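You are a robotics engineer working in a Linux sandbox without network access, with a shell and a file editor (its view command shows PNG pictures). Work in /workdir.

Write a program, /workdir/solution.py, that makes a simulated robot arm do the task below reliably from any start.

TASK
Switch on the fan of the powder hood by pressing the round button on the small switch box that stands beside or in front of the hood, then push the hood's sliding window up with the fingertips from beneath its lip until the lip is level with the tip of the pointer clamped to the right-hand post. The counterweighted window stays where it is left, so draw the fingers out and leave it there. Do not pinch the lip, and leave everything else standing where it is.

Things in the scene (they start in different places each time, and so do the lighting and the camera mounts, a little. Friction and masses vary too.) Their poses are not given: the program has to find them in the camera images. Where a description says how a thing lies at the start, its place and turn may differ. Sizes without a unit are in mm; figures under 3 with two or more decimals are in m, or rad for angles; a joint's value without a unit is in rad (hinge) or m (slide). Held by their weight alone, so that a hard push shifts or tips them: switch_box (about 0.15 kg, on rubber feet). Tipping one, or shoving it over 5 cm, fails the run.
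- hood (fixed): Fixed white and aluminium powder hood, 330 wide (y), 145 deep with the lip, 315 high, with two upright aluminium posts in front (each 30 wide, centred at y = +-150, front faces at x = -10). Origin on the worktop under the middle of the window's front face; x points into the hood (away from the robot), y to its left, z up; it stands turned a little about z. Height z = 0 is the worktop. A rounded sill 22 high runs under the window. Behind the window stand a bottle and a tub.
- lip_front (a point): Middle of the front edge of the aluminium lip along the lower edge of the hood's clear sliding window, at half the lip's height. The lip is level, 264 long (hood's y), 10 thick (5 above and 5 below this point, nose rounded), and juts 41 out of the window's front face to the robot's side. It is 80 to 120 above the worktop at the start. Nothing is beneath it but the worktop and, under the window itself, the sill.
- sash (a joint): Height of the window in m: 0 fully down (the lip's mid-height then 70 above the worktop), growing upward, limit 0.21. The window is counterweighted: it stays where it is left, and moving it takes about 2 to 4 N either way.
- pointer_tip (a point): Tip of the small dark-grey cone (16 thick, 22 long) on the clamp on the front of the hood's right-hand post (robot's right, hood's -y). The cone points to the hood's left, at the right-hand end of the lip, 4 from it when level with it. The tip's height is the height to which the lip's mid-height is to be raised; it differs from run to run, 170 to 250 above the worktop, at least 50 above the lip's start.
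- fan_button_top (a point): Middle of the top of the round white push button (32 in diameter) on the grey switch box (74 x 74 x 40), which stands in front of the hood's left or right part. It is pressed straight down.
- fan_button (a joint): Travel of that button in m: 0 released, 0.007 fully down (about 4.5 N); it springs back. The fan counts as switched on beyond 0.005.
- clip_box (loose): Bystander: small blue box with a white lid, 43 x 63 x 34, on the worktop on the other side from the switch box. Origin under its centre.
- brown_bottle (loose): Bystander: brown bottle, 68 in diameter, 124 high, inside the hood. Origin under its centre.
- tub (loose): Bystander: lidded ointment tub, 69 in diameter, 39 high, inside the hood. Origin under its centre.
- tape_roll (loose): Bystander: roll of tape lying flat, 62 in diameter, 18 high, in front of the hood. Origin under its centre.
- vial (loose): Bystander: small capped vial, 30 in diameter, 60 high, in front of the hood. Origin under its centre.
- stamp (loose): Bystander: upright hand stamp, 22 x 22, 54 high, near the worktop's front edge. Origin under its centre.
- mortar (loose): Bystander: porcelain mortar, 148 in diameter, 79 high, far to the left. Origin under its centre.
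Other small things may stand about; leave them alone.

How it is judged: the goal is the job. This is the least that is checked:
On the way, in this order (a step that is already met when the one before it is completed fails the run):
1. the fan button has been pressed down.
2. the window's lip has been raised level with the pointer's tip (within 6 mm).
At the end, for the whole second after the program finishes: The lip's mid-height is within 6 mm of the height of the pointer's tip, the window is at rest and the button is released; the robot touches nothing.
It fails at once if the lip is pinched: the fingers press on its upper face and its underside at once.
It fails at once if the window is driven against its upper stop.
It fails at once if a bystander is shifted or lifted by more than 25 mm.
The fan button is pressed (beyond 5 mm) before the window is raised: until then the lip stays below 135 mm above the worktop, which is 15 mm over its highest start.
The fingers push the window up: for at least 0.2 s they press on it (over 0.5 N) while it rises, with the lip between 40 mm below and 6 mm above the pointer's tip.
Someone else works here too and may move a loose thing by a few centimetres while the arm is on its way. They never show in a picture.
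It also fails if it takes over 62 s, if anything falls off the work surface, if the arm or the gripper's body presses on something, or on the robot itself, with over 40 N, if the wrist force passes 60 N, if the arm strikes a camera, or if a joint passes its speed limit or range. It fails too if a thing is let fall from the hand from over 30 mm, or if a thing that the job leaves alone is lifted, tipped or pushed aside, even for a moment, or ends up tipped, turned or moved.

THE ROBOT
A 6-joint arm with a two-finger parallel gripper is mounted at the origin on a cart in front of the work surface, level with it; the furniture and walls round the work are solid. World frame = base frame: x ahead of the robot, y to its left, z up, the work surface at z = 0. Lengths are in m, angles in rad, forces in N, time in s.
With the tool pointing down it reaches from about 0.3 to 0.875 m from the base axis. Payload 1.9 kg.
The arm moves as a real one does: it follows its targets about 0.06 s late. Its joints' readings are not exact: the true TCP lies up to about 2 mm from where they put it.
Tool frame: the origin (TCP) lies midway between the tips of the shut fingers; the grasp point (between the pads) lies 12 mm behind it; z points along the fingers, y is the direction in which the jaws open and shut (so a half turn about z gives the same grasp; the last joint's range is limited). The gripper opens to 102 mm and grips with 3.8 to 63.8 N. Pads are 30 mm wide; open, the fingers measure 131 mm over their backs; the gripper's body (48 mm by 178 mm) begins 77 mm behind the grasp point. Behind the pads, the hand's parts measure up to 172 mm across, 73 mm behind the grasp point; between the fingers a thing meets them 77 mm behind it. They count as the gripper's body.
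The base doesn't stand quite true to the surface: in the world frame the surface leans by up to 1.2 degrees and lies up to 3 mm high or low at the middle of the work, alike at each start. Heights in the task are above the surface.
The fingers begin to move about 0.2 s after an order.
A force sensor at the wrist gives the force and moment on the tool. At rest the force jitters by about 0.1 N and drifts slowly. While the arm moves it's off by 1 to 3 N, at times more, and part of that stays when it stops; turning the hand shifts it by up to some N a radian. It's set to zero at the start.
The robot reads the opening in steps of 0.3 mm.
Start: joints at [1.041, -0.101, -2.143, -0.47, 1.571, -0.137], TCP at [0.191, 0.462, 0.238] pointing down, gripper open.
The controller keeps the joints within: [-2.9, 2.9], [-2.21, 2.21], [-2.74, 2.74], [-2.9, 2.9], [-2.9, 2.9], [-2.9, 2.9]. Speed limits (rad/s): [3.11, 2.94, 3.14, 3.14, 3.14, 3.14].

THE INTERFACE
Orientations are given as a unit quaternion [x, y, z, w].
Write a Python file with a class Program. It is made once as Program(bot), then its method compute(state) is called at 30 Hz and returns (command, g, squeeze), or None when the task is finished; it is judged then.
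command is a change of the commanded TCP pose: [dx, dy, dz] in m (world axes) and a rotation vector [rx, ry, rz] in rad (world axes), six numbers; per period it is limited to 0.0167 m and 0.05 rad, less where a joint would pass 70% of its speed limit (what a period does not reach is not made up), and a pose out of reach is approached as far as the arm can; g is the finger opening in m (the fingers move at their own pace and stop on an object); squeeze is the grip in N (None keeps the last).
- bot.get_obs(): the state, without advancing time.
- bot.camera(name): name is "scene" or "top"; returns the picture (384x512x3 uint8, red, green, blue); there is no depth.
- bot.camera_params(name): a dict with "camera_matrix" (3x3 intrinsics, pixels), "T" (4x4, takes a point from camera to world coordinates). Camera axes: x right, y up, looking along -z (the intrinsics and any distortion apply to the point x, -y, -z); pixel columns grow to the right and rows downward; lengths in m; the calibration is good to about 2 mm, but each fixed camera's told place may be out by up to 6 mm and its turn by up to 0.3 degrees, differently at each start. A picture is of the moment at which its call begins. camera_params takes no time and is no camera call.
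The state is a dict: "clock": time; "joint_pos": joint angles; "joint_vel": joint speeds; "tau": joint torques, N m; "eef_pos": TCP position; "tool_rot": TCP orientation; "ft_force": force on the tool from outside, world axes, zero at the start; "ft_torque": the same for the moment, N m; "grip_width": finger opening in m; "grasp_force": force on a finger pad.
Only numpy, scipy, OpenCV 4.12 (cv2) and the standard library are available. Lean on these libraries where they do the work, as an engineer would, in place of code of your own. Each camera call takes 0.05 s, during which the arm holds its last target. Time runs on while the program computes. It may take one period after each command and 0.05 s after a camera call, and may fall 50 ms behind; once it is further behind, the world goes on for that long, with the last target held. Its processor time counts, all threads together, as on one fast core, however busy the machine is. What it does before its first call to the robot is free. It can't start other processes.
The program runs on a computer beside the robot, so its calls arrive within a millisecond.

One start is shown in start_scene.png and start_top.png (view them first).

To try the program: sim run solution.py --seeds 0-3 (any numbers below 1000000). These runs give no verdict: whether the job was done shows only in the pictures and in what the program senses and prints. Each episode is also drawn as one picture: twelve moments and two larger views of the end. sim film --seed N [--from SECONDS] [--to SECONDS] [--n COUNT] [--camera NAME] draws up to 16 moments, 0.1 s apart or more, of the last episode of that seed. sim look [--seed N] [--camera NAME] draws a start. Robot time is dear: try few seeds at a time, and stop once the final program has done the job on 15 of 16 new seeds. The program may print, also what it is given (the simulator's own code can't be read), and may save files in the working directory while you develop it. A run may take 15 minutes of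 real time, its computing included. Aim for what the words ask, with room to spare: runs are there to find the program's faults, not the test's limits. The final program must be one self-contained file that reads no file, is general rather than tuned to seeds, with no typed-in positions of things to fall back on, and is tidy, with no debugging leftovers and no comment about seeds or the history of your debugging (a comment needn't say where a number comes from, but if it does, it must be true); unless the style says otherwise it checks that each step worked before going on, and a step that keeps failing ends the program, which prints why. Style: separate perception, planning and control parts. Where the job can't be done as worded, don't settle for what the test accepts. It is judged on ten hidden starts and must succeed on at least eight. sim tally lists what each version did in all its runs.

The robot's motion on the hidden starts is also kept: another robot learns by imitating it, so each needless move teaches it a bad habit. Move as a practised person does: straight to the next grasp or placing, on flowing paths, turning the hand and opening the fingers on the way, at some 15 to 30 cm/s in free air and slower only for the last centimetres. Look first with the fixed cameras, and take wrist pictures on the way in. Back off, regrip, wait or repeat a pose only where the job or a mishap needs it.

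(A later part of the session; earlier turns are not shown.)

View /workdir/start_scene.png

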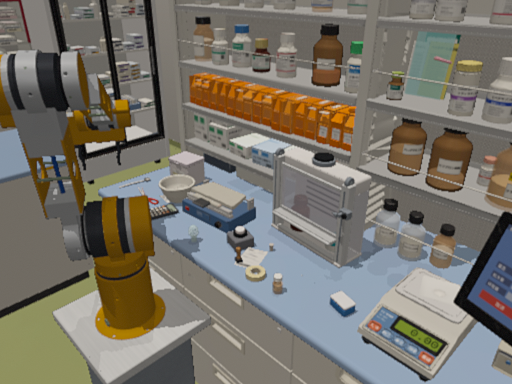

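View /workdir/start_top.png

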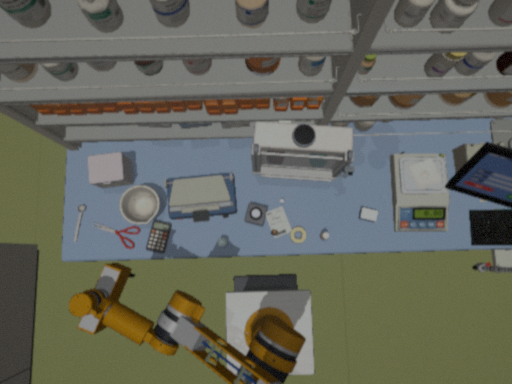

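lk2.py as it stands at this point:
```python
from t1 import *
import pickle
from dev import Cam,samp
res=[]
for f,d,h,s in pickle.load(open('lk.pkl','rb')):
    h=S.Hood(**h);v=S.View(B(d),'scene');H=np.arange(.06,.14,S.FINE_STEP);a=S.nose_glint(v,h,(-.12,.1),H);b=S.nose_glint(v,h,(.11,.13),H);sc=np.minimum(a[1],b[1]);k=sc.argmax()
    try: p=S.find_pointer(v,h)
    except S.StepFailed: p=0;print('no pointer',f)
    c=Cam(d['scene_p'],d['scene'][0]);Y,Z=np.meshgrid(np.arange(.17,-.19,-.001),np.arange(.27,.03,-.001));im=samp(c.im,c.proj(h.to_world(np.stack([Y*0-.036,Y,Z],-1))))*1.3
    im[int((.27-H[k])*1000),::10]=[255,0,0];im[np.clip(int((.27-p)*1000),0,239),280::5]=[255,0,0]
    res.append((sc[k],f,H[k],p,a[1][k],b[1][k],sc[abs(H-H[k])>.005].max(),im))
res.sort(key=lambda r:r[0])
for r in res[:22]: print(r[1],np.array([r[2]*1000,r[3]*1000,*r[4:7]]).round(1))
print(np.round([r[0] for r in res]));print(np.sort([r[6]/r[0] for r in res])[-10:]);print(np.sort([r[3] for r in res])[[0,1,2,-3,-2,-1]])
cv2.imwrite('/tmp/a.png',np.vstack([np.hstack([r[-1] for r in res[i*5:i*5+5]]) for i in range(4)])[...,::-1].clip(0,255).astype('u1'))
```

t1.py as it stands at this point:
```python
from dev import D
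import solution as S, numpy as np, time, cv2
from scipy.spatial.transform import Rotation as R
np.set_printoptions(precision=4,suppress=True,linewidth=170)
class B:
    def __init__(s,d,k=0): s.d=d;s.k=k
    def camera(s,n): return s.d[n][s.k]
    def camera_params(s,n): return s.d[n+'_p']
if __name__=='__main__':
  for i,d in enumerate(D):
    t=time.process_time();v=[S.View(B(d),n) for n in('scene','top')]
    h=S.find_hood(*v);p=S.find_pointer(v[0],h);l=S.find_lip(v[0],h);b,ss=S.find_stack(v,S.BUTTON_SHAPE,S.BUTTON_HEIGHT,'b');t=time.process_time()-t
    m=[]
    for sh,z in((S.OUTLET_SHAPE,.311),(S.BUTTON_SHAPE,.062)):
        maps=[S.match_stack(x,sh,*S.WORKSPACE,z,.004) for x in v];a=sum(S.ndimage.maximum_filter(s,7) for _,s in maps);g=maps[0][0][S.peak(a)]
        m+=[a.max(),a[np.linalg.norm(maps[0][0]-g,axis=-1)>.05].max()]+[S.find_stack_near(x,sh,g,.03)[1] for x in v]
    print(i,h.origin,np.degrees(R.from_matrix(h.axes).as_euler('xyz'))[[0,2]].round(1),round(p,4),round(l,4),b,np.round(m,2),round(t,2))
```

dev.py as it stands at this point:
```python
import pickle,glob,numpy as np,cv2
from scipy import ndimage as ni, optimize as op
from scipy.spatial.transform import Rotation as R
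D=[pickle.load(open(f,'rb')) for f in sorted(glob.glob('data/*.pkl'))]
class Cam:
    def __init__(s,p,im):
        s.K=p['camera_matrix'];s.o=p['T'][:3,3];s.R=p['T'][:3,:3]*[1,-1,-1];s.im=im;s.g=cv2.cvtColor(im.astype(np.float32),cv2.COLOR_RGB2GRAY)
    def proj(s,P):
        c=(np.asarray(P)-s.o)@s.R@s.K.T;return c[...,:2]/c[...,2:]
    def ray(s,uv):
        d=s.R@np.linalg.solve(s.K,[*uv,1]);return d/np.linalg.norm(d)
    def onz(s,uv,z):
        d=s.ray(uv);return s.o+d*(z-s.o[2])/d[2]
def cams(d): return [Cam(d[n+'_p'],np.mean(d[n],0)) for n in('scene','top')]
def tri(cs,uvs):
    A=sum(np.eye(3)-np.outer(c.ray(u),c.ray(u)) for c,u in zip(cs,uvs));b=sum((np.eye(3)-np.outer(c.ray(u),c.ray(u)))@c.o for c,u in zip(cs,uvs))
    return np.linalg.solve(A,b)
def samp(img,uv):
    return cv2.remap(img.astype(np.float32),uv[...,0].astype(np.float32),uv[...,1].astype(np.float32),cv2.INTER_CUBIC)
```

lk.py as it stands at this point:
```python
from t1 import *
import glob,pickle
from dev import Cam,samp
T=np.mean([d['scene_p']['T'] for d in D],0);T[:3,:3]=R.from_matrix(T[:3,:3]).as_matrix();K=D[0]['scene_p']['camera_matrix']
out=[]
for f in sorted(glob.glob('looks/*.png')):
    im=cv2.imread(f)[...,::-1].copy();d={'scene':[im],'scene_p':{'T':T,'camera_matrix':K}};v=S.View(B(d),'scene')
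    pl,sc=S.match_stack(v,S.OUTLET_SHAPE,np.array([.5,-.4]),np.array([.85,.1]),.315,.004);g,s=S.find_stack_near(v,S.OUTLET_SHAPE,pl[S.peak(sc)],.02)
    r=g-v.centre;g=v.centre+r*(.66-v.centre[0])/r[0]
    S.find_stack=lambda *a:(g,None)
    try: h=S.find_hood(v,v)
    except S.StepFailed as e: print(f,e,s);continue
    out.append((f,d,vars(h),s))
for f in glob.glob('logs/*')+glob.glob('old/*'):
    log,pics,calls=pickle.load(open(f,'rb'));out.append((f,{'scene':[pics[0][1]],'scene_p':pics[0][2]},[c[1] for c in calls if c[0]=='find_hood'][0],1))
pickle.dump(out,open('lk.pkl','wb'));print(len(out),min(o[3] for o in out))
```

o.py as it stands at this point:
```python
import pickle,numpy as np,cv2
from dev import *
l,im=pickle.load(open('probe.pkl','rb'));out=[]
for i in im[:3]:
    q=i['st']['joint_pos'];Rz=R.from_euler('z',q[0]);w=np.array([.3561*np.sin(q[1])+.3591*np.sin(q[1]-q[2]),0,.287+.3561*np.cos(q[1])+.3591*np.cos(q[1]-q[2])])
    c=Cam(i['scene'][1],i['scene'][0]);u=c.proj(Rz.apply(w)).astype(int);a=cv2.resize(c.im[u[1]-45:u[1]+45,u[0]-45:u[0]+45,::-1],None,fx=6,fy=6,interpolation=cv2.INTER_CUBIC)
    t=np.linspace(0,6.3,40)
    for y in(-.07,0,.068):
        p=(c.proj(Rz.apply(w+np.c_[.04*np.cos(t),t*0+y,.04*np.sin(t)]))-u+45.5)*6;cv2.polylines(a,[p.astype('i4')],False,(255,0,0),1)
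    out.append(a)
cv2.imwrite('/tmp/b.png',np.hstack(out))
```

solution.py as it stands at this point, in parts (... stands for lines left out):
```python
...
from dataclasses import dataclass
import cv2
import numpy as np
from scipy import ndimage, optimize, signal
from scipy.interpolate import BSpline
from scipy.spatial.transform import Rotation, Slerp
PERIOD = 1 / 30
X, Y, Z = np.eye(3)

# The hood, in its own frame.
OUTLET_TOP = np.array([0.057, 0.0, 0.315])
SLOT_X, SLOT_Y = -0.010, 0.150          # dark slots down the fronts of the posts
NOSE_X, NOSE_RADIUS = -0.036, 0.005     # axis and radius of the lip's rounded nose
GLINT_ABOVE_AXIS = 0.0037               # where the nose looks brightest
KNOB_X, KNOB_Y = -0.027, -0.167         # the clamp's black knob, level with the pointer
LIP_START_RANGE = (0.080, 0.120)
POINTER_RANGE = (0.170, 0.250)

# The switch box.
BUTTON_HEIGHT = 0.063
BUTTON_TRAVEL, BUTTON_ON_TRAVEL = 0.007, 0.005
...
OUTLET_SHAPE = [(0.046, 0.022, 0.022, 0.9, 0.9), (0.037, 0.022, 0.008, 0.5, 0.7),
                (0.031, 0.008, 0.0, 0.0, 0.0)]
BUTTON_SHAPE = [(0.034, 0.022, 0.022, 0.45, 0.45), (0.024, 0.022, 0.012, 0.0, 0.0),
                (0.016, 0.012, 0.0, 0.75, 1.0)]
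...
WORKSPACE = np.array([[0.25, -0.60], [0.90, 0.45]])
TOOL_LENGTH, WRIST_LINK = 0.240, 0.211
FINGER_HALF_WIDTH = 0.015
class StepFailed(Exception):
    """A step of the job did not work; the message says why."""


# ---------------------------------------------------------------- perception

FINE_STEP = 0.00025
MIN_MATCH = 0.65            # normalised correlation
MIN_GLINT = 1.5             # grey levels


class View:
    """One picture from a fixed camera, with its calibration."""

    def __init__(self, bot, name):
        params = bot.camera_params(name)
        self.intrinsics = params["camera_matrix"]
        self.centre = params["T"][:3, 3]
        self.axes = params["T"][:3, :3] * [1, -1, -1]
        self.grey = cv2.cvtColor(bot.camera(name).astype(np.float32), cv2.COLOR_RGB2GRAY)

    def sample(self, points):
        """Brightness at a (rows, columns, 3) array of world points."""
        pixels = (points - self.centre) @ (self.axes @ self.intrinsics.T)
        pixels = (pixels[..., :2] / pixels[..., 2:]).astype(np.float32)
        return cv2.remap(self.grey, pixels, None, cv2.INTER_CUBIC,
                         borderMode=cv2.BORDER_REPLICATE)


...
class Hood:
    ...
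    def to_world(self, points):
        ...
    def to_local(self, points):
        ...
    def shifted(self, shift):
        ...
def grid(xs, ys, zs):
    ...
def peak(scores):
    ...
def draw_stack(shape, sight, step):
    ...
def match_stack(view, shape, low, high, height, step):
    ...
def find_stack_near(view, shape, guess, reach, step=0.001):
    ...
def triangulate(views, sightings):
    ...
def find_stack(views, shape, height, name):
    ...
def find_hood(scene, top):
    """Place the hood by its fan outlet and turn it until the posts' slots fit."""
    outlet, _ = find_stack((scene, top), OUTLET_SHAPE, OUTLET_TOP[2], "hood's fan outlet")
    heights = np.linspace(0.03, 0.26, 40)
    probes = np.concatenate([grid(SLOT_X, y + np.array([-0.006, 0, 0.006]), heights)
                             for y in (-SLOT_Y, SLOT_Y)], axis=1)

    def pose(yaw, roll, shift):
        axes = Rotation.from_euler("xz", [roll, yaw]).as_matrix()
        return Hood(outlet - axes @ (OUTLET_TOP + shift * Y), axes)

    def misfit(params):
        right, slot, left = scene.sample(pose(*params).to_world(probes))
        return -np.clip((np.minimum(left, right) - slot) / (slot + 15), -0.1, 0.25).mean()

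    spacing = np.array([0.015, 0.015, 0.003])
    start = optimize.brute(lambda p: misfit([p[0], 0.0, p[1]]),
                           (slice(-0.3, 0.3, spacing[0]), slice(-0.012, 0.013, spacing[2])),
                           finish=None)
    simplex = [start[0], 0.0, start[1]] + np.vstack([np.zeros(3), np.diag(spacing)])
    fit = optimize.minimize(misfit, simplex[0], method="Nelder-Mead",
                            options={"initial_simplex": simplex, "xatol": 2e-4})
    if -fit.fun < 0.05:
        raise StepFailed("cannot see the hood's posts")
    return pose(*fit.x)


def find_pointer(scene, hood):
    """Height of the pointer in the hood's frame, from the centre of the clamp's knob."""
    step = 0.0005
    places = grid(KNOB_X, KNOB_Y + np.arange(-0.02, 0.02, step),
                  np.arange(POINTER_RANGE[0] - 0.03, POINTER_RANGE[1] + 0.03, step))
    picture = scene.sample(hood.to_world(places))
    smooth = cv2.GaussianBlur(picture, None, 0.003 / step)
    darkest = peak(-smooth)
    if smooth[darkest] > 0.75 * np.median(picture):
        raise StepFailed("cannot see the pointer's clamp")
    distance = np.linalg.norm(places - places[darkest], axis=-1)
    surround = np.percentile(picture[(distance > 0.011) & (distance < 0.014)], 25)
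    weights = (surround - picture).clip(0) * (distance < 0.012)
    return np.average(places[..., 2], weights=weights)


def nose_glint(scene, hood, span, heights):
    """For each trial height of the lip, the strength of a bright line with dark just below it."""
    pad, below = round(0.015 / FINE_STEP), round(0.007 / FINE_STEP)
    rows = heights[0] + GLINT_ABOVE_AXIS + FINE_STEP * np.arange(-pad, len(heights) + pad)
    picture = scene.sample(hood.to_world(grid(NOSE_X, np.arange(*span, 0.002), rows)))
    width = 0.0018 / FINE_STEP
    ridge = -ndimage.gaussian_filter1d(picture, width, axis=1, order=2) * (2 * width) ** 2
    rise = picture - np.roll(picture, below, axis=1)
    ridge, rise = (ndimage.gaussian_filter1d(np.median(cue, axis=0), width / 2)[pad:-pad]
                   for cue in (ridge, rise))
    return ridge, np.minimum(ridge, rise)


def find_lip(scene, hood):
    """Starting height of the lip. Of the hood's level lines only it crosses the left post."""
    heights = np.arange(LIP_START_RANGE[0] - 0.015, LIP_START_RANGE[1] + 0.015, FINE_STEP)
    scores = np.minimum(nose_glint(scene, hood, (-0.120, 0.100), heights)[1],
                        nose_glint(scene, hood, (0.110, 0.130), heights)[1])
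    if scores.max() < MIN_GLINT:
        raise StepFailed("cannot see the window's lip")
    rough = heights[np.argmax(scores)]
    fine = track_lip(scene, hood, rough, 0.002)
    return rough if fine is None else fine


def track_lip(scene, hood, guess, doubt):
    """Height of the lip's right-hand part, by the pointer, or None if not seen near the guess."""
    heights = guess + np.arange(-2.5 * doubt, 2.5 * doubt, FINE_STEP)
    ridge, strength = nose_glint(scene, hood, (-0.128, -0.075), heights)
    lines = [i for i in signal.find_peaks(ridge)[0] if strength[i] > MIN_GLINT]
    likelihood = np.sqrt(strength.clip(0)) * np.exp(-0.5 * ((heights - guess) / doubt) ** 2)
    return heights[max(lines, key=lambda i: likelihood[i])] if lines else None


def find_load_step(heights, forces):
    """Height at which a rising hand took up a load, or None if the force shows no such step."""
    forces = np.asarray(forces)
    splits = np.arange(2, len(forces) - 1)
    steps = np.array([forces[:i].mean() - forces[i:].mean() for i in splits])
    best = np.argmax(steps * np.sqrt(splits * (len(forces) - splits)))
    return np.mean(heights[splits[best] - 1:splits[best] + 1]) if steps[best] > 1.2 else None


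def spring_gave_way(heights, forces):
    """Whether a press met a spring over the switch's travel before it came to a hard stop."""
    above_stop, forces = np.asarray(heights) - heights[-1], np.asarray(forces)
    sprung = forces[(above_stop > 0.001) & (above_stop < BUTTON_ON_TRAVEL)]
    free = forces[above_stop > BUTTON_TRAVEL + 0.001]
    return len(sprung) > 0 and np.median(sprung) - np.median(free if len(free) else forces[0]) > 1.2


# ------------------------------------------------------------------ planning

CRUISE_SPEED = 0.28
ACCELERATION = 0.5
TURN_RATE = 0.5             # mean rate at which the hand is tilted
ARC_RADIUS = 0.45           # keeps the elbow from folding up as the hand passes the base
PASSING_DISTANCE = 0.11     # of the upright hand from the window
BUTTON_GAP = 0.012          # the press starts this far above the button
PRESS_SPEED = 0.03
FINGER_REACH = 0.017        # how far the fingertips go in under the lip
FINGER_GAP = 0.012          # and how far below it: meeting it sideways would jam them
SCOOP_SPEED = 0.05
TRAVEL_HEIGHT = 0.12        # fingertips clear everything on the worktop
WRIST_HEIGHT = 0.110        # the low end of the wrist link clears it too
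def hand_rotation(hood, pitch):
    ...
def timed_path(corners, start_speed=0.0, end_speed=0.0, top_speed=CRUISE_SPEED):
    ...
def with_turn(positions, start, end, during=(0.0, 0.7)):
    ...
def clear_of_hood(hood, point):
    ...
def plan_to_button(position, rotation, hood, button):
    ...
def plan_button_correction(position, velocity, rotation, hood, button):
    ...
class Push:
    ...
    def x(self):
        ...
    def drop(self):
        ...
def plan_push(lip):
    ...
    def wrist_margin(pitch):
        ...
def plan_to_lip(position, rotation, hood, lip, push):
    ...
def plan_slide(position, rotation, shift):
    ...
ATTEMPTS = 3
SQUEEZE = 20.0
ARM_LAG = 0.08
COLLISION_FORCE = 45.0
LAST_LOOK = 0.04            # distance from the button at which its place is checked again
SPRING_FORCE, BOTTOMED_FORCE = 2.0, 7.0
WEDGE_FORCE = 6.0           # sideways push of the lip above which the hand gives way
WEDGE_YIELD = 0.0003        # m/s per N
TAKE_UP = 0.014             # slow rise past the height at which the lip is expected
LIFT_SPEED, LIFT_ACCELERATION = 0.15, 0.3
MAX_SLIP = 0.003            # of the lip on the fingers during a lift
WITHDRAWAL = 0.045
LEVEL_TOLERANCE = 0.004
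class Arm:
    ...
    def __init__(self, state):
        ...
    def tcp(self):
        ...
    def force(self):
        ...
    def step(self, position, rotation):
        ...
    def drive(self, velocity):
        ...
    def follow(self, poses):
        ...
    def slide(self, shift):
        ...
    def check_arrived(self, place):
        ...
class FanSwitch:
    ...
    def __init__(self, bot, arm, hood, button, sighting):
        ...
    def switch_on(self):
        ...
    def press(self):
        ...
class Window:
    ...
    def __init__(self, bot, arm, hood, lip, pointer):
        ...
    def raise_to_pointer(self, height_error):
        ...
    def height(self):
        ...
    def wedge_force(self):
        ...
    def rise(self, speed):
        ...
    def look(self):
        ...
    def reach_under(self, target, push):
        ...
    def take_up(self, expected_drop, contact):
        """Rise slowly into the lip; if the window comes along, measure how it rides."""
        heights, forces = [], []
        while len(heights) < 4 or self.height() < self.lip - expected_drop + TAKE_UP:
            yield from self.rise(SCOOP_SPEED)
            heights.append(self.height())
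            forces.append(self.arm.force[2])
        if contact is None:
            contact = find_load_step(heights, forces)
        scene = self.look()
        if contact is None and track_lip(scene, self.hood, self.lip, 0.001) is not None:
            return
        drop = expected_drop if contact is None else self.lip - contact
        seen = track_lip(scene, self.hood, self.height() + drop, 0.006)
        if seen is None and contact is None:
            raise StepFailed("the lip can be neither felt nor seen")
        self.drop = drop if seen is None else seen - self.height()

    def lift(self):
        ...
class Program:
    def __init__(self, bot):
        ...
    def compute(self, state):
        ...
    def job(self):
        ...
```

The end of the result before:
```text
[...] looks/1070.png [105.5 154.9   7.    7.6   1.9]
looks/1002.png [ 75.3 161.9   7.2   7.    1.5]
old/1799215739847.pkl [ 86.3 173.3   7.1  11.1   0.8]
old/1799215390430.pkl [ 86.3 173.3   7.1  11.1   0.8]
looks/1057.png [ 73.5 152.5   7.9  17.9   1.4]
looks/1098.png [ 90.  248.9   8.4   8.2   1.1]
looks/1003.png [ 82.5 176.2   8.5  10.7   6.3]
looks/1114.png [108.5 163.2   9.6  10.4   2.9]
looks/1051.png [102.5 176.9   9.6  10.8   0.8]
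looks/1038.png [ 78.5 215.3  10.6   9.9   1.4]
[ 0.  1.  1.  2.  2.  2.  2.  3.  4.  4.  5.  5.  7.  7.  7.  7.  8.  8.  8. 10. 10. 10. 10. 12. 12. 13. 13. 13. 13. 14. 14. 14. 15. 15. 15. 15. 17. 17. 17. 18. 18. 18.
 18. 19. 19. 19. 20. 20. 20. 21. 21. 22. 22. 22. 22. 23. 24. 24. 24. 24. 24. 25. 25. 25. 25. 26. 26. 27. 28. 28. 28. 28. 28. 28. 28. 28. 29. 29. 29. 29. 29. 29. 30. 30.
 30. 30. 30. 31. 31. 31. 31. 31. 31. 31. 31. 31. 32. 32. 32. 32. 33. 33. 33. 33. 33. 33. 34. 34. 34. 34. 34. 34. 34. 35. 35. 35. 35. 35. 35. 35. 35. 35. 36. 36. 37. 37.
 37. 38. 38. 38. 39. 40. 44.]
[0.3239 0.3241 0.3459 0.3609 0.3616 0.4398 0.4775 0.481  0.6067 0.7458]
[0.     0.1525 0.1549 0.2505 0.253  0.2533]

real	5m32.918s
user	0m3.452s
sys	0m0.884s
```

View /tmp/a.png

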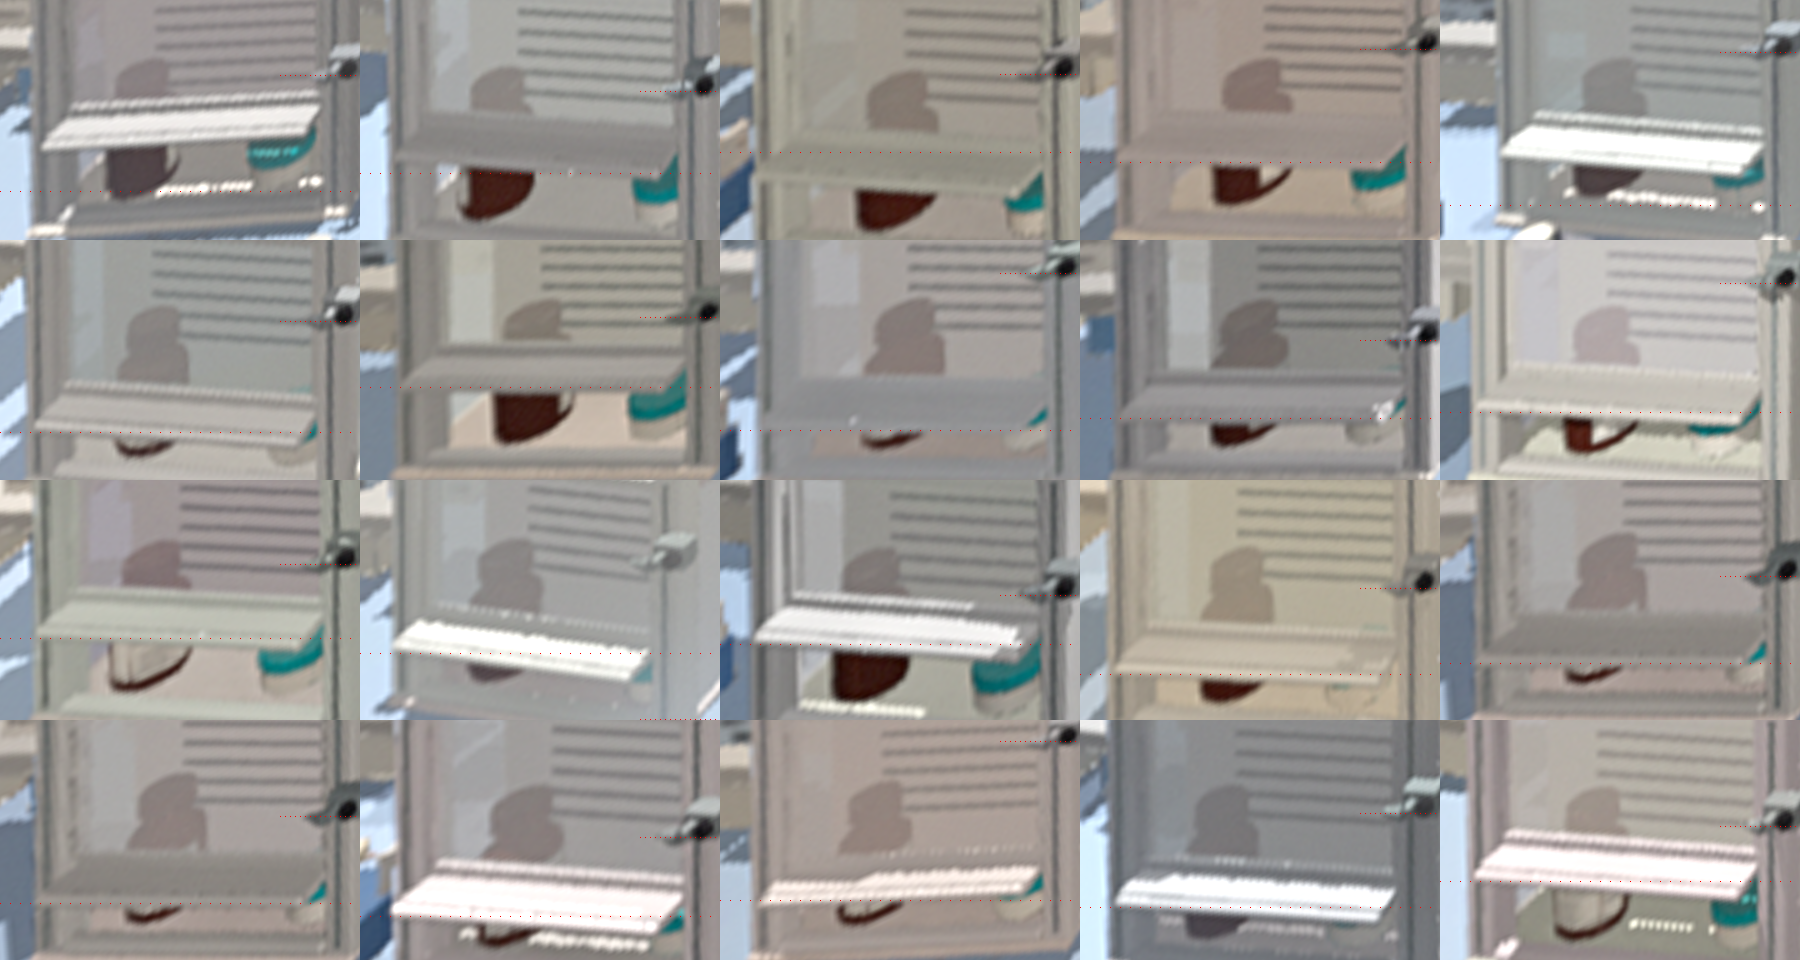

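```bash
cd /workdir; python3 - <<'E'
s=open('lk.py').read()
a=s.index("    r=g-v.centre");b=s.index("    out.append((f,d,vars")
s=s[:a]+'''    r=g-v.centre;best=(-1,None)
    for x in np.arange(.58,.76,.008):
        g=v.centre+r*(x-v.centre[0])/r[0];S.find_stack=lambda *a:(g,None)
        try: h=S.find_hood(v,v)
        except S.StepFailed: continue
        q=(np.diff(v.sample(h.to_world(S.grid(-.036,np.arange(-.12,.1,.002),np.arange(.04,.31,.001)))).mean(0))**2).sum()
        if q>best[0]: best=(q,h)
    h=best[1]
'''+s[b:]
open('lk.py','w').write(s)
E
python3 lk.py; python3 lk2.py; cat > lk3.py <<'E'
from t1 import *
import pickle
from dev import Cam,samp
res=[]
for f,d,h,s in pickle.load(open('lk.pkl','rb')):
    h=S.Hood(**h);v=S.View(B(d),'scene');step=.0005
    pl=S.grid(S.KNOB_X,S.KNOB_Y+np.arange(-.02,.02,step),np.arange(.14,.28,step));pic=v.sample(h.to_world(pl));sm=cv2.GaussianBlur(pic,None,6);k=S.peak(-sm);z=pl[k][2]
    c=Cam(d['scene_p'],d['scene'][0]);Y,Z=np.meshgrid(np.arange(-.11,-.2,-.0004),z+np.arange(.04,-.04,-.0004));im=samp(c.im,c.proj(h.to_world(np.stack([Y*0-.027,Y,Z],-1))))*1.3
    try: im[int((z+.04-S.find_pointer(v,h))/.0004),::6]=[255,0,0]
    except S.StepFailed: pass
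    res.append((sm[k]/np.median(pic),f,pl[k],im))
res.sort(key=lambda r:-r[0])
for r in res[:16]: print(r[:3])
print(np.std([r[2][1] for r in res]),np.mean([r[2][1] for r in res]))
cv2.imwrite('/tmp/b.png',np.vstack([np.hstack([r[-1] for r in res[i*8:i*8+8]]) for i in range(3)])[...,::-1].clip(0,255).astype('u1'))
E
python3 lk3.py
```

View /tmp/a.png

View /tmp/b.png

```text
133 0.8460746
looks/1019.png [ 80.  202.3   0.6   0.3   0.3]
looks/1077.png [130.8 252.3  37.5   0.5   0.5]
looks/1058.png [139.  167.3   2.2   2.1   0.5]
looks/1117.png [122.5 192.4   2.5   2.6   0.6]
logs/1799216107473.pkl [ 80.  236.5   2.9   4.8   0.9]
looks/1030.png [ 98.3 242.    5.6   3.1   1.1]
looks/1073.png [119.5 233.8   3.6   5.2   0.5]
looks/1048.png [ 93.3 171.9   3.7   3.8   0.5]
looks/1009.png [ 71.8 194.9   6.6   6.8   1.3]
old/1799215739847.pkl [ 86.3 173.3   7.1  11.1   0.8]
old/1799215390430.pkl [ 86.3 173.3   7.1  11.1   0.8]
looks/1024.png [112.  196.9  10.   10.    1.1]
looks/1031.png [ 86.5 175.5  11.8  10.4   0.6]
looks/1042.png [116.3 215.3  14.4  14.5   2.1]
looks/1050.png [ 91.  242.9  14.6  14.6   0.7]
looks/1080.png [113.3 246.6  17.1  14.6   0.2]
looks/1027.png [122.  201.3  14.7  14.8   0.5]
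looks/1065.png [ 99.  208.9  17.7  16.3   0.7]
looks/1036.png [102.8 180.4  16.7  16.9   0.3]
looks/1081.png [ 77.3 222.7  16.9  17.4   0.7]
looks/1045.png [106.5 198.   18.4  17.4   0.5]
looks/1001.png [104.8 205.1  40.8  17.7   1.2]
[ 0.  1.  2.  2.  3.  3.  4.  4.  7.  7.  7. 10. 10. 14. 15. 15. 15. 16. 17. 17. 17. 18. 19. 19. 20. 21. 21. 22. 22. 22. 22. 23. 23. 23. 23. 23. 24. 24. 24. 24. 25. 25.
 25. 26. 26. 26. 26. 28. 28. 28. 28. 28. 28. 28. 29. 29. 29. 29. 29. 29. 29. 30. 30. 30. 30. 30. 30. 31. 31. 31. 31. 31. 31. 32. 32. 32. 32. 32. 32. 32. 32. 32. 32. 33.
 33. 33. 33. 33. 33. 33. 33. 34. 34. 34. 34. 34. 35. 35. 35. 35. 35. 35. 35. 36. 36. 36. 36. 36. 36. 37. 37. 37. 37. 37. 37. 37. 37. 38. 38. 38. 38. 38. 39. 39. 39. 39.
 39. 39. 40. 40. 44. 46. 46.]
[0.2583 0.2652 0.3179 0.3241 0.3608 0.3613 0.3659 0.3951 0.8898 0.9936]
[0.1673 0.1692 0.1699 0.2491 0.2501 0.2523]
(np.float32(0.6554837), 'looks/1097.png', array([-0.027, -0.17 ,  0.209]))
(np.float32(0.50256056), 'looks/1038.png', array([-0.027 , -0.1715,  0.2285]))
(np.float32(0.4971076), 'looks/1013.png', array([-0.027 , -0.1695,  0.206 ]))
(np.float32(0.48996958), 'looks/1003.png', array([-0.027, -0.172,  0.178]))
(np.float32(0.470449), 'looks/1030.png', array([-0.027 , -0.1715,  0.2415]))
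(np.float32(0.46956486), 'old/1799215867829.pkl', array([-0.027, -0.171,  0.232]))
(np.float32(0.46048433), 'looks/1000.png', array([-0.027 , -0.1685,  0.185 ]))
(np.float32(0.4599376), 'looks/1079.png', array([-0.027 , -0.1705,  0.2055]))
(np.float32(0.45967585), 'looks/1007.png', array([-0.027, -0.17 ,  0.206]))
(np.float32(0.45241824), 'looks/1088.png', array([-0.027 , -0.1715,  0.192 ]))
(np.float32(0.4496996), 'looks/1059.png', array([-0.027 , -0.1725,  0.2275]))
(np.float32(0.44112602), 'looks/1005.png', array([-0.027 , -0.1705,  0.1785]))
(np.float32(0.4346967), 'looks/1060.png', array([-0.027 , -0.1705,  0.1955]))
(np.float32(0.43253225), 'looks/1034.png', array([-0.027 , -0.171 ,  0.1735]))
(np.float32(0.43002516), 'looks/1029.png', array([-0.027, -0.171,  0.216]))
(np.float32(0.42025012), 'looks/1043.png', array([-0.027 , -0.1735,  0.175 ]))
0.0011854928014136702 -0.1711954887218045
```

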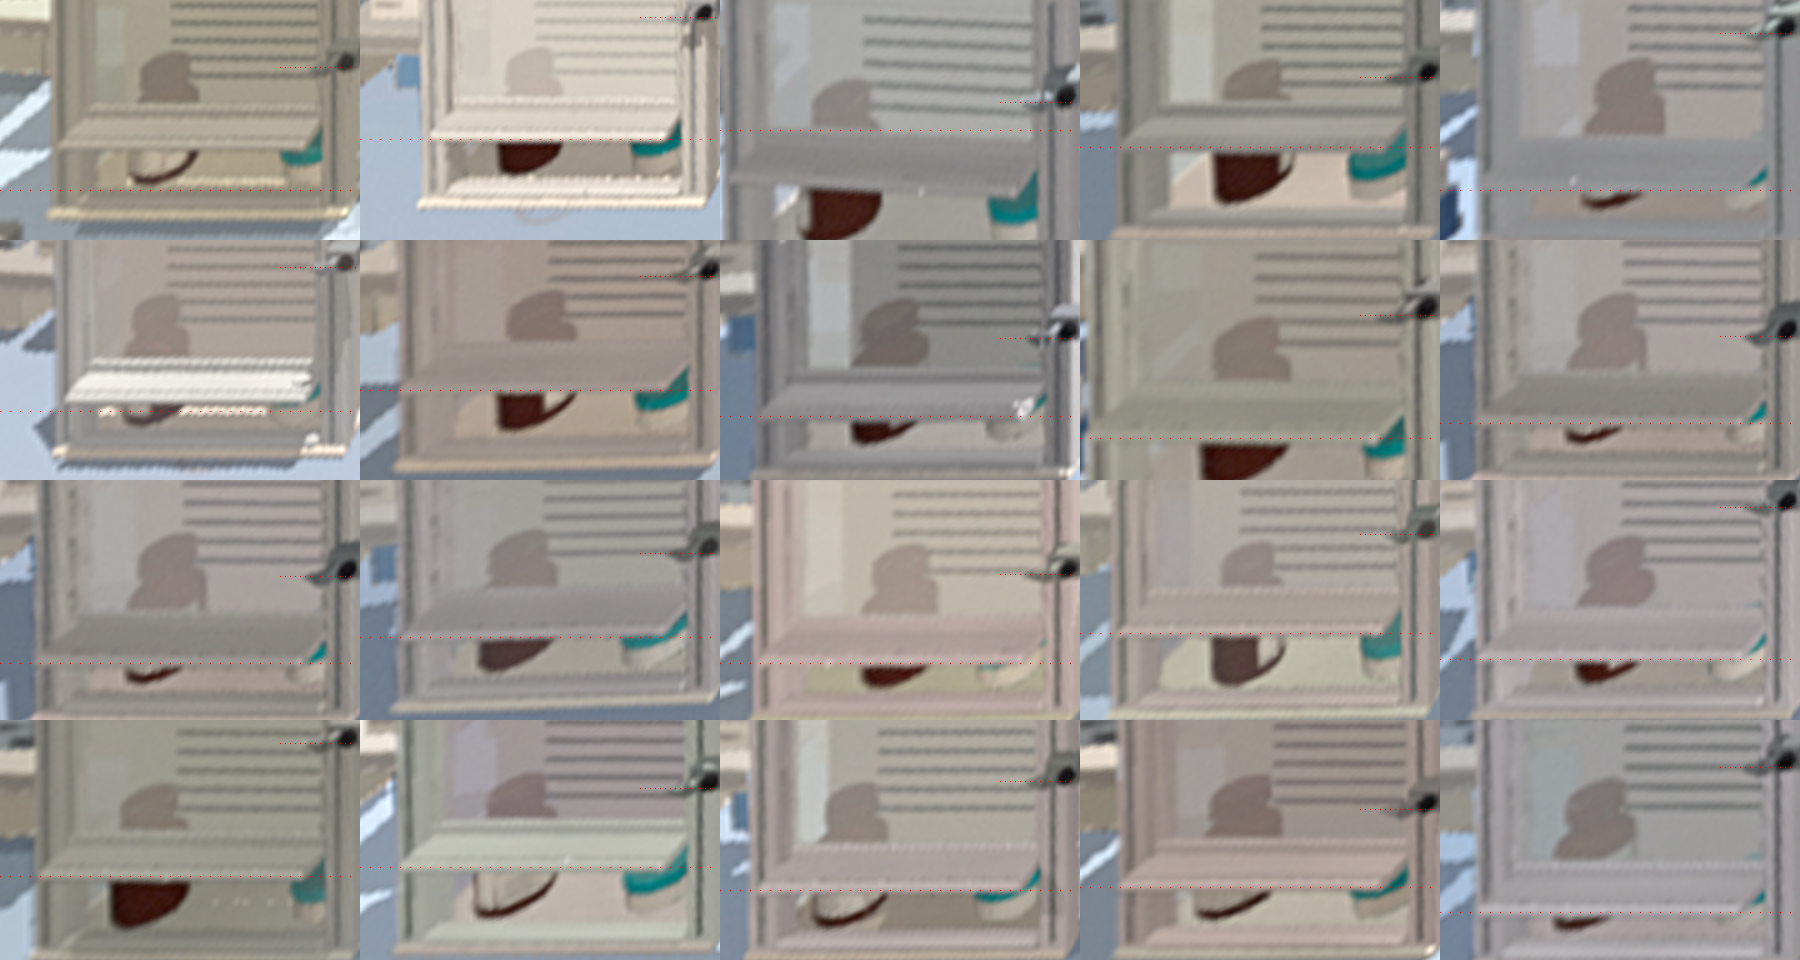

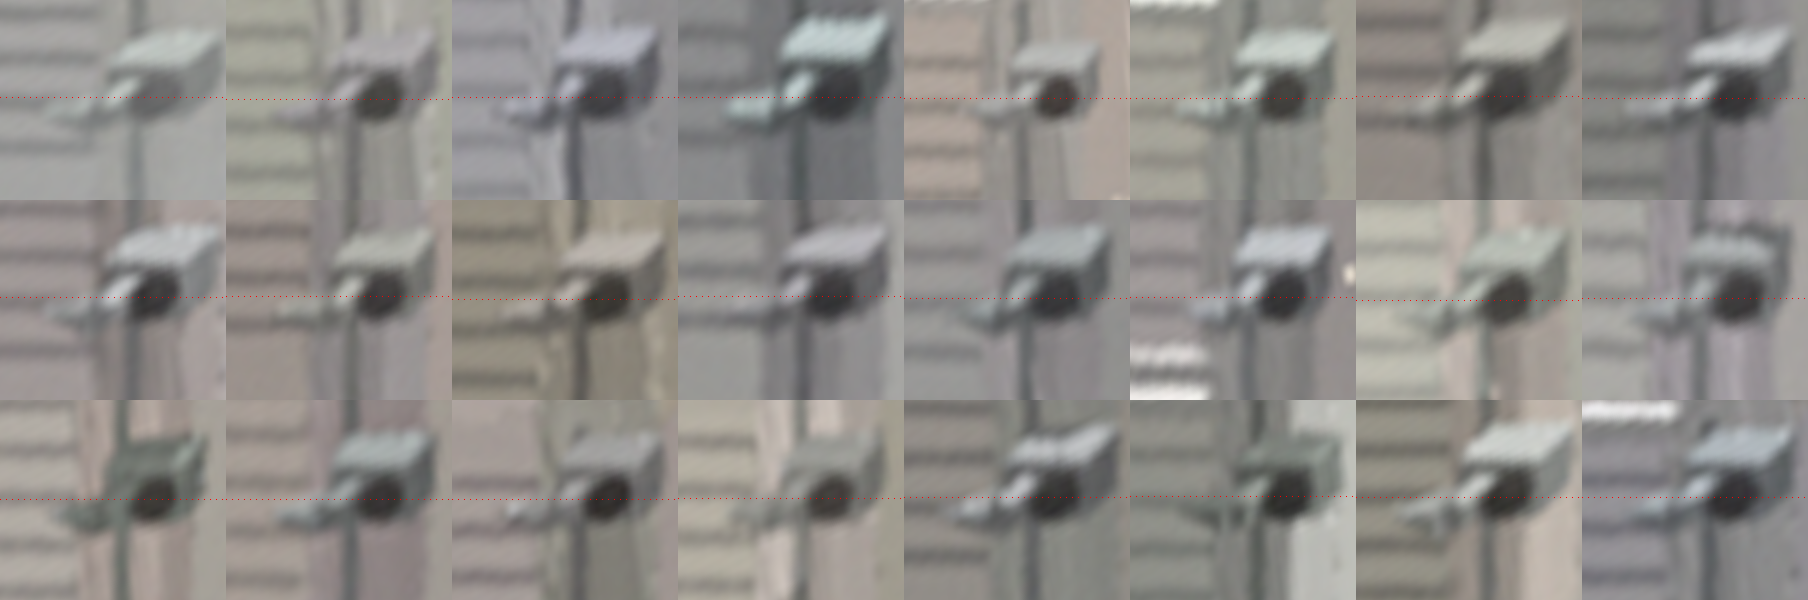

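```bash
cd /workdir; python3 - <<'E'
s=open('solution.py').read()
def rep(a,b):
    global s
    assert s.count(a)==1,a
    s=s.replace(a,b)
rep("KNOB_X, KNOB_Y = -0.027, -0.167","KNOB_X, KNOB_Y = -0.027, -0.171")
rep("KNOB_Y + np.arange(-0.02, 0.02, step)","KNOB_Y + np.arange(-0.018, 0.018, step)")
rep("> 0.75 * np.median(picture)","> 0.85 * np.median(picture)")
rep("-fit.fun < 0.05","-fit.fun < 0.03")
rep("GLINT_ABOVE_AXIS = 0.0037               # where the nose looks brightest","GLINT_ABOVE_AXIS = 0.004                # where the scene camera sees the nose brightest\nOUTLINE_BELOW_AXIS = 0.005              # and where it sees its lower outline")
rep("MIN_GLINT = 1.5             # grey levels","FAINT_GLINT, CLEAR_GLINT = 6.0, 15.0    # grey levels\nMIN_OUTLINE = 1.0           # colour levels per mm")
rep('''        self.grey = cv2.cvtColor(bot.camera(name).astype(np.float32), cv2.COLOR_RGB2GRAY)

    def sample(self, points):
        """Brightness at a (rows, columns, 3) array of world points."""''','''        self.rgb = bot.camera(name).astype(np.float32)
        self.grey = cv2.cvtColor(self.rgb, cv2.COLOR_RGB2GRAY)

    def sample(self, points, colour=False):
        """Brightness or colour at a (rows, columns, 3) array of world points."""''')
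rep("cv2.remap(self.grey, pixels","cv2.remap(self.rgb if colour else self.grey, pixels")
a=s.index("def nose_glint");b=s.index("def find_load_step")
s=s[:a]+'''def nose_glint(scene, hood, span, heights):
    """For each trial height of the lip, the strength of a bright line along its nose.

    The line must also stand out from the nose's underside and from the window's frame above it.
    """
    pad = round(0.045 / FINE_STEP)
    rows = heights[0] + GLINT_ABOVE_AXIS + FINE_STEP * np.arange(-pad, len(heights) + pad)
    picture = scene.sample(hood.to_world(grid(NOSE_X, np.arange(*span, 0.002), rows)))
    width, trials = 0.002 / FINE_STEP, pad + np.arange(len(heights))
    ridge = -ndimage.gaussian_filter1d(picture, width, axis=1, order=2) * (2 * width) ** 2
    ridge = ndimage.gaussian_filter1d(np.median(ridge, axis=0), width / 2)[trials]
    shade = np.median(picture, axis=0)
    underside = shade[trials - round(0.007 / FINE_STEP)]
    frame = shade[trials[:, None] + np.arange(pad // 2, pad)].min(axis=1)
    strength = np.minimum(ridge, shade[trials] - np.maximum(underside, frame))
    return {i: strength[i] for i in signal.find_peaks(ridge)[0]}, strength


def lip_outline(scene, hood, heights):
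    """For each trial height of the lip, the change of colour across its lower outline."""
    places = grid(NOSE_X, np.arange(-0.125, 0.08, 0.002), heights - OUTLINE_BELOW_AXIS)
    picture = scene.sample(hood.to_world(places), colour=True)
    slope = ndimage.gaussian_filter1d(picture, 0.0015 / FINE_STEP, axis=1, order=1)
    return np.linalg.norm(slope, axis=-1).mean(axis=0) * 0.001 / FINE_STEP


def find_lip(scene, hood):
    """Starting height of the lip: from the glint on its nose or, in shadow, from its outline."""
    heights = np.arange(LIP_START_RANGE[0] - 0.015, LIP_START_RANGE[1] + 0.012, FINE_STEP)
    lines, _ = nose_glint(scene, hood, (-0.120, 0.100), heights)
    _, left_end = nose_glint(scene, hood, (0.110, 0.130), heights)
    # Of the hood's bright level lines, only the nose reaches across the left post.
    lines = [i for i in lines if lines[i] > FAINT_GLINT and left_end[i] > FAINT_GLINT / 3]
    if lines:
        whole = heights[max(lines, key=lambda i: left_end[i])]
        beside_pointer = track_lip(scene, hood, whole, 0.003)
        return whole if beside_pointer is None else beside_pointer
    outline = lip_outline(scene, hood, heights)
    if outline.max() < MIN_OUTLINE:
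        raise StepFailed("cannot see the window's lip")
    return heights[np.argmax(outline)]


def track_lip(scene, hood, guess, reach):
    """Height of the lip's right-hand part, or None if it shows no clear glint near the guess."""
    heights = guess + np.arange(-reach, reach, FINE_STEP)
    lines, _ = nose_glint(scene, hood, (-0.128, -0.075), heights)
    clear = [i for i in lines if lines[i] > CLEAR_GLINT]
    return heights[max(clear, key=lines.get)] if clear else None


'''+s[b:]
open('solution.py','w').write(s)
E
cat > lk4.py <<'E'
from t1 import *
import pickle,glob
res=[]
for f,d,h,s in pickle.load(open('lk.pkl','rb')):
    h=S.Hood(**h);v=S.View(B(d),'scene');H=np.arange(.06,.14,S.FINE_STEP);L,a=S.nose_glint(v,h,(-.12,.1),H);_,b=S.nose_glint(v,h,(.11,.13),H)
    k=max(L,key=lambda i:min(L[i],b[i]));o=S.lip_outline(v,h,H);j=o.argmax()
    try:l=S.find_lip(v,h)
    except S.StepFailed: l=0
    res.append((min(a[k],b[k]),f,H[k],a[k],b[k],H[j]-H[k],o[j],o[abs(H-H[j])>.008].max(),l-H[k],S.track_lip(v,h,H[k],.003) is not None))
res.sort()
for r in res[:30]: print(r[1],'%.1f mid %.1f left %.1f | outline %+.1f  %.1f second %.1f | lip %+.1f'%(r[2]*1e3,r[3],r[4],r[5]*1e3,r[6],r[7],r[8]*1e3),r[9])
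print(np.array([r[8]*1e3 for r in res[30:]]).round(1),np.mean([r[9] for r in res]))
class P:
    def __init__(s,p): s.p=p
    def camera(s,n): return s.p[1]
    def camera_params(s,n): return s.p[2]
for f in sorted(glob.glob('logs/*')+glob.glob('old/17992157*')+['old/1799215867829.pkl']):
    log,pics,calls=pickle.load(open(f,'rb'));c=lambda n:[x[1] for x in calls if x[0]==n];h=S.Hood(**c('find_hood')[0]);l0=S.find_lip(S.View(P(pics[0]),'s'),h);t=np.tan(c('plan_push')[0]['pitch'])
    Pp=h.to_local([x[0]['eef_pos'] for x in log]);zc=c('find_load_step')[0];k=[i for i in range(len(Pp)) if Pp[i,0]>-.045 and Pp[i,2]>zc and abs(Pp[i,1])<.01 and Pp[i,2]>Pp[i-1,2]][0];out=[]
    for j,p in enumerate(pics[-3:]):
        q=h.to_local(p[3]['eef_pos'])
        if j==2: q=np.array([xx,0,Pp[Pp[:,0]>Pp[k,0]-.0015,2].max()])
        xx=q[0];e=l0+q[2]-zc+(q[0]-Pp[k,0])*t;r=S.track_lip(S.View(P(p),'s'),h,e,.008);out.append(None if r is None else round(float(r-e)*1e3,1))
    print(f,round(l0*1e3,1),round(c('find_lip')[0]*1e3,1),out)
E
python3 lk4.py
```

```text
looks/1058.png 81.5 mid 0.5 left -2.4 | outline +3.0  6.3 second 2.7 | lip +3.0 False
looks/1019.png 134.3 mid 6.5 left 0.3 | outline -44.3  8.9 second 8.6 | lip -44.3 False
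looks/1030.png 109.3 mid 35.5 left 0.3 | outline +5.5  18.6 second 11.8 | lip +5.5 True
looks/1077.png 63.8 mid 40.1 left 0.4 | outline +71.0  24.4 second 14.9 | lip +34.8 True
looks/1117.png 123.0 mid 2.7 left 2.5 | outline -1.3  11.1 second 5.7 | lip -1.3 False
logs/1799216107473.pkl 80.5 mid 3.3 left 5.6 | outline +1.0  4.4 second 3.9 | lip +1.0 False
looks/1048.png 93.5 mid 4.1 left 3.7 | outline -0.8  8.5 second 5.4 | lip -0.8 False
looks/1073.png 119.3 mid 4.1 left 6.4 | outline +2.8  8.3 second 4.2 | lip +2.8 False
looks/1009.png 69.8 mid 8.9 left 5.2 | outline +1.0  9.6 second 2.9 | lip +0.0 False
looks/1024.png 113.3 mid 11.7 left 5.5 | outline +3.5  8.8 second 4.7 | lip +0.0 False
old/1799215390430.pkl 86.3 mid 7.7 left 12.6 | outline -3.0  6.0 second 5.0 | lip +0.0 False
old/1799215739847.pkl 86.3 mid 7.7 left 12.6 | outline -3.0  6.0 second 5.0 | lip +0.0 False
looks/1031.png 86.8 mid 13.6 left 11.1 | outline +3.3  10.0 second 4.9 | lip +0.5 True
looks/1044.png 121.3 mid 48.9 left 13.7 | outline +13.8  19.4 second 17.9 | lip +0.5 True
looks/1042.png 117.0 mid 15.6 left 14.2 | outline +1.5  7.7 second 5.4 | lip +1.0 True
looks/1065.png 99.8 mid 15.6 left 17.9 | outline +4.5  11.1 second 7.3 | lip -0.3 True
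looks/1027.png 122.0 mid 16.6 left 15.9 | outline +5.5  7.3 second 5.5 | lip -0.3 True
looks/1080.png 112.5 mid 20.0 left 16.3 | outline +3.5  11.1 second 4.4 | lip +0.0 True
looks/1050.png 91.0 mid 16.8 left 16.4 | outline +3.3  9.5 second 5.3 | lip +0.3 True
looks/1001.png 105.5 mid 50.6 left 18.3 | outline +4.3  21.9 second 15.4 | lip +0.0 True
looks/1036.png 102.8 mid 19.1 left 18.8 | outline +5.3  7.8 second 5.4 | lip +0.3 True
looks/1045.png 107.0 mid 21.9 left 19.1 | outline +5.3  9.8 second 6.7 | lip -0.5 True
looks/1081.png 77.0 mid 19.5 left 20.3 | outline +4.3  8.7 second 5.9 | lip +0.3 True
looks/1008.png 111.0 mid 27.3 left 21.2 | outline +4.5  15.8 second 12.4 | lip -0.5 True
old/1799215895700.pkl 112.3 mid 21.5 left 25.4 | outline +4.8  10.6 second 5.0 | lip -0.3 True
old/1799215994456.pkl 112.3 mid 21.5 left 25.4 | outline +4.8  10.6 second 5.0 | lip -0.3 True
looks/1002.png 82.5 mid 22.3 left 23.1 | outline +4.0  11.2 second 5.7 | lip -0.3 True
looks/1037.png 86.5 mid 22.5 left 25.6 | outline +3.3  19.7 second 12.7 | lip -2.0 True
looks/1033.png 87.5 mid 25.5 left 22.8 | outline +4.5  11.4 second 6.8 | lip +0.8 True
looks/1102.png 104.3 mid 31.8 left 23.4 | outline +5.3  14.2 second 7.3 | lip +0.5 True
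[ 0.3  0.8  0.5  0.5 -0.5  0.  -0.3  0.  -1.5  0.  -0.5 -0.5  0.   0.  -1.   0.5 -0.5 -0.3  0.3  0.   0.5 -0.8  0.5  0.  -0.3 -0.8 -0.5  0.   0.3  1.   0.  -0.3 -0.5
  0.3  0.3  0.   0.3  0.   0.3 -0.3 -0.8  0.  -0.5  0.   0.   0.3  0.5  0.3 -0.3  0.5  0.   0.   1.  -0.5  0.3  0.   0.   0.3  0.   0.  -0.3  0.   0.3  0.3  0.5  0.
  0.3 -0.3 -0.3 -0.5  1.   1.3  0.3  0.5 -0.5  0.   0.   0.   0.   0.5 -0.3  0.   0.3  0.   0.3 -0.3 -0.3 -0.3 -0.3 -1.   0.5  0.3  0.  -0.3  0.3  0.3  0.5 -0.3  0.5
  0.3  0.   0.3  0.3] 0.9172932330827067
logs/1799216107473.pkl 81.5 80.3 [None, None, None]
logs/1799216112683.pkl 107.0 107.3 [2.5, None, -0.8]
old/1799215737293.pkl 86.3 86.5 [0.3, 0.0, 0.0]
old/1799215738591.pkl 85.8 85.8 [2.0, 1.0, 1.3]
old/1799215739286.pkl 108.0 108.5 [0.5, -0.3, -1.0]
old/1799215739847.pkl 86.3 86.0 [None, None, None]
old/1799215867829.pkl 75.5 75.8 [-0.5, -0.5, -0.3]
```

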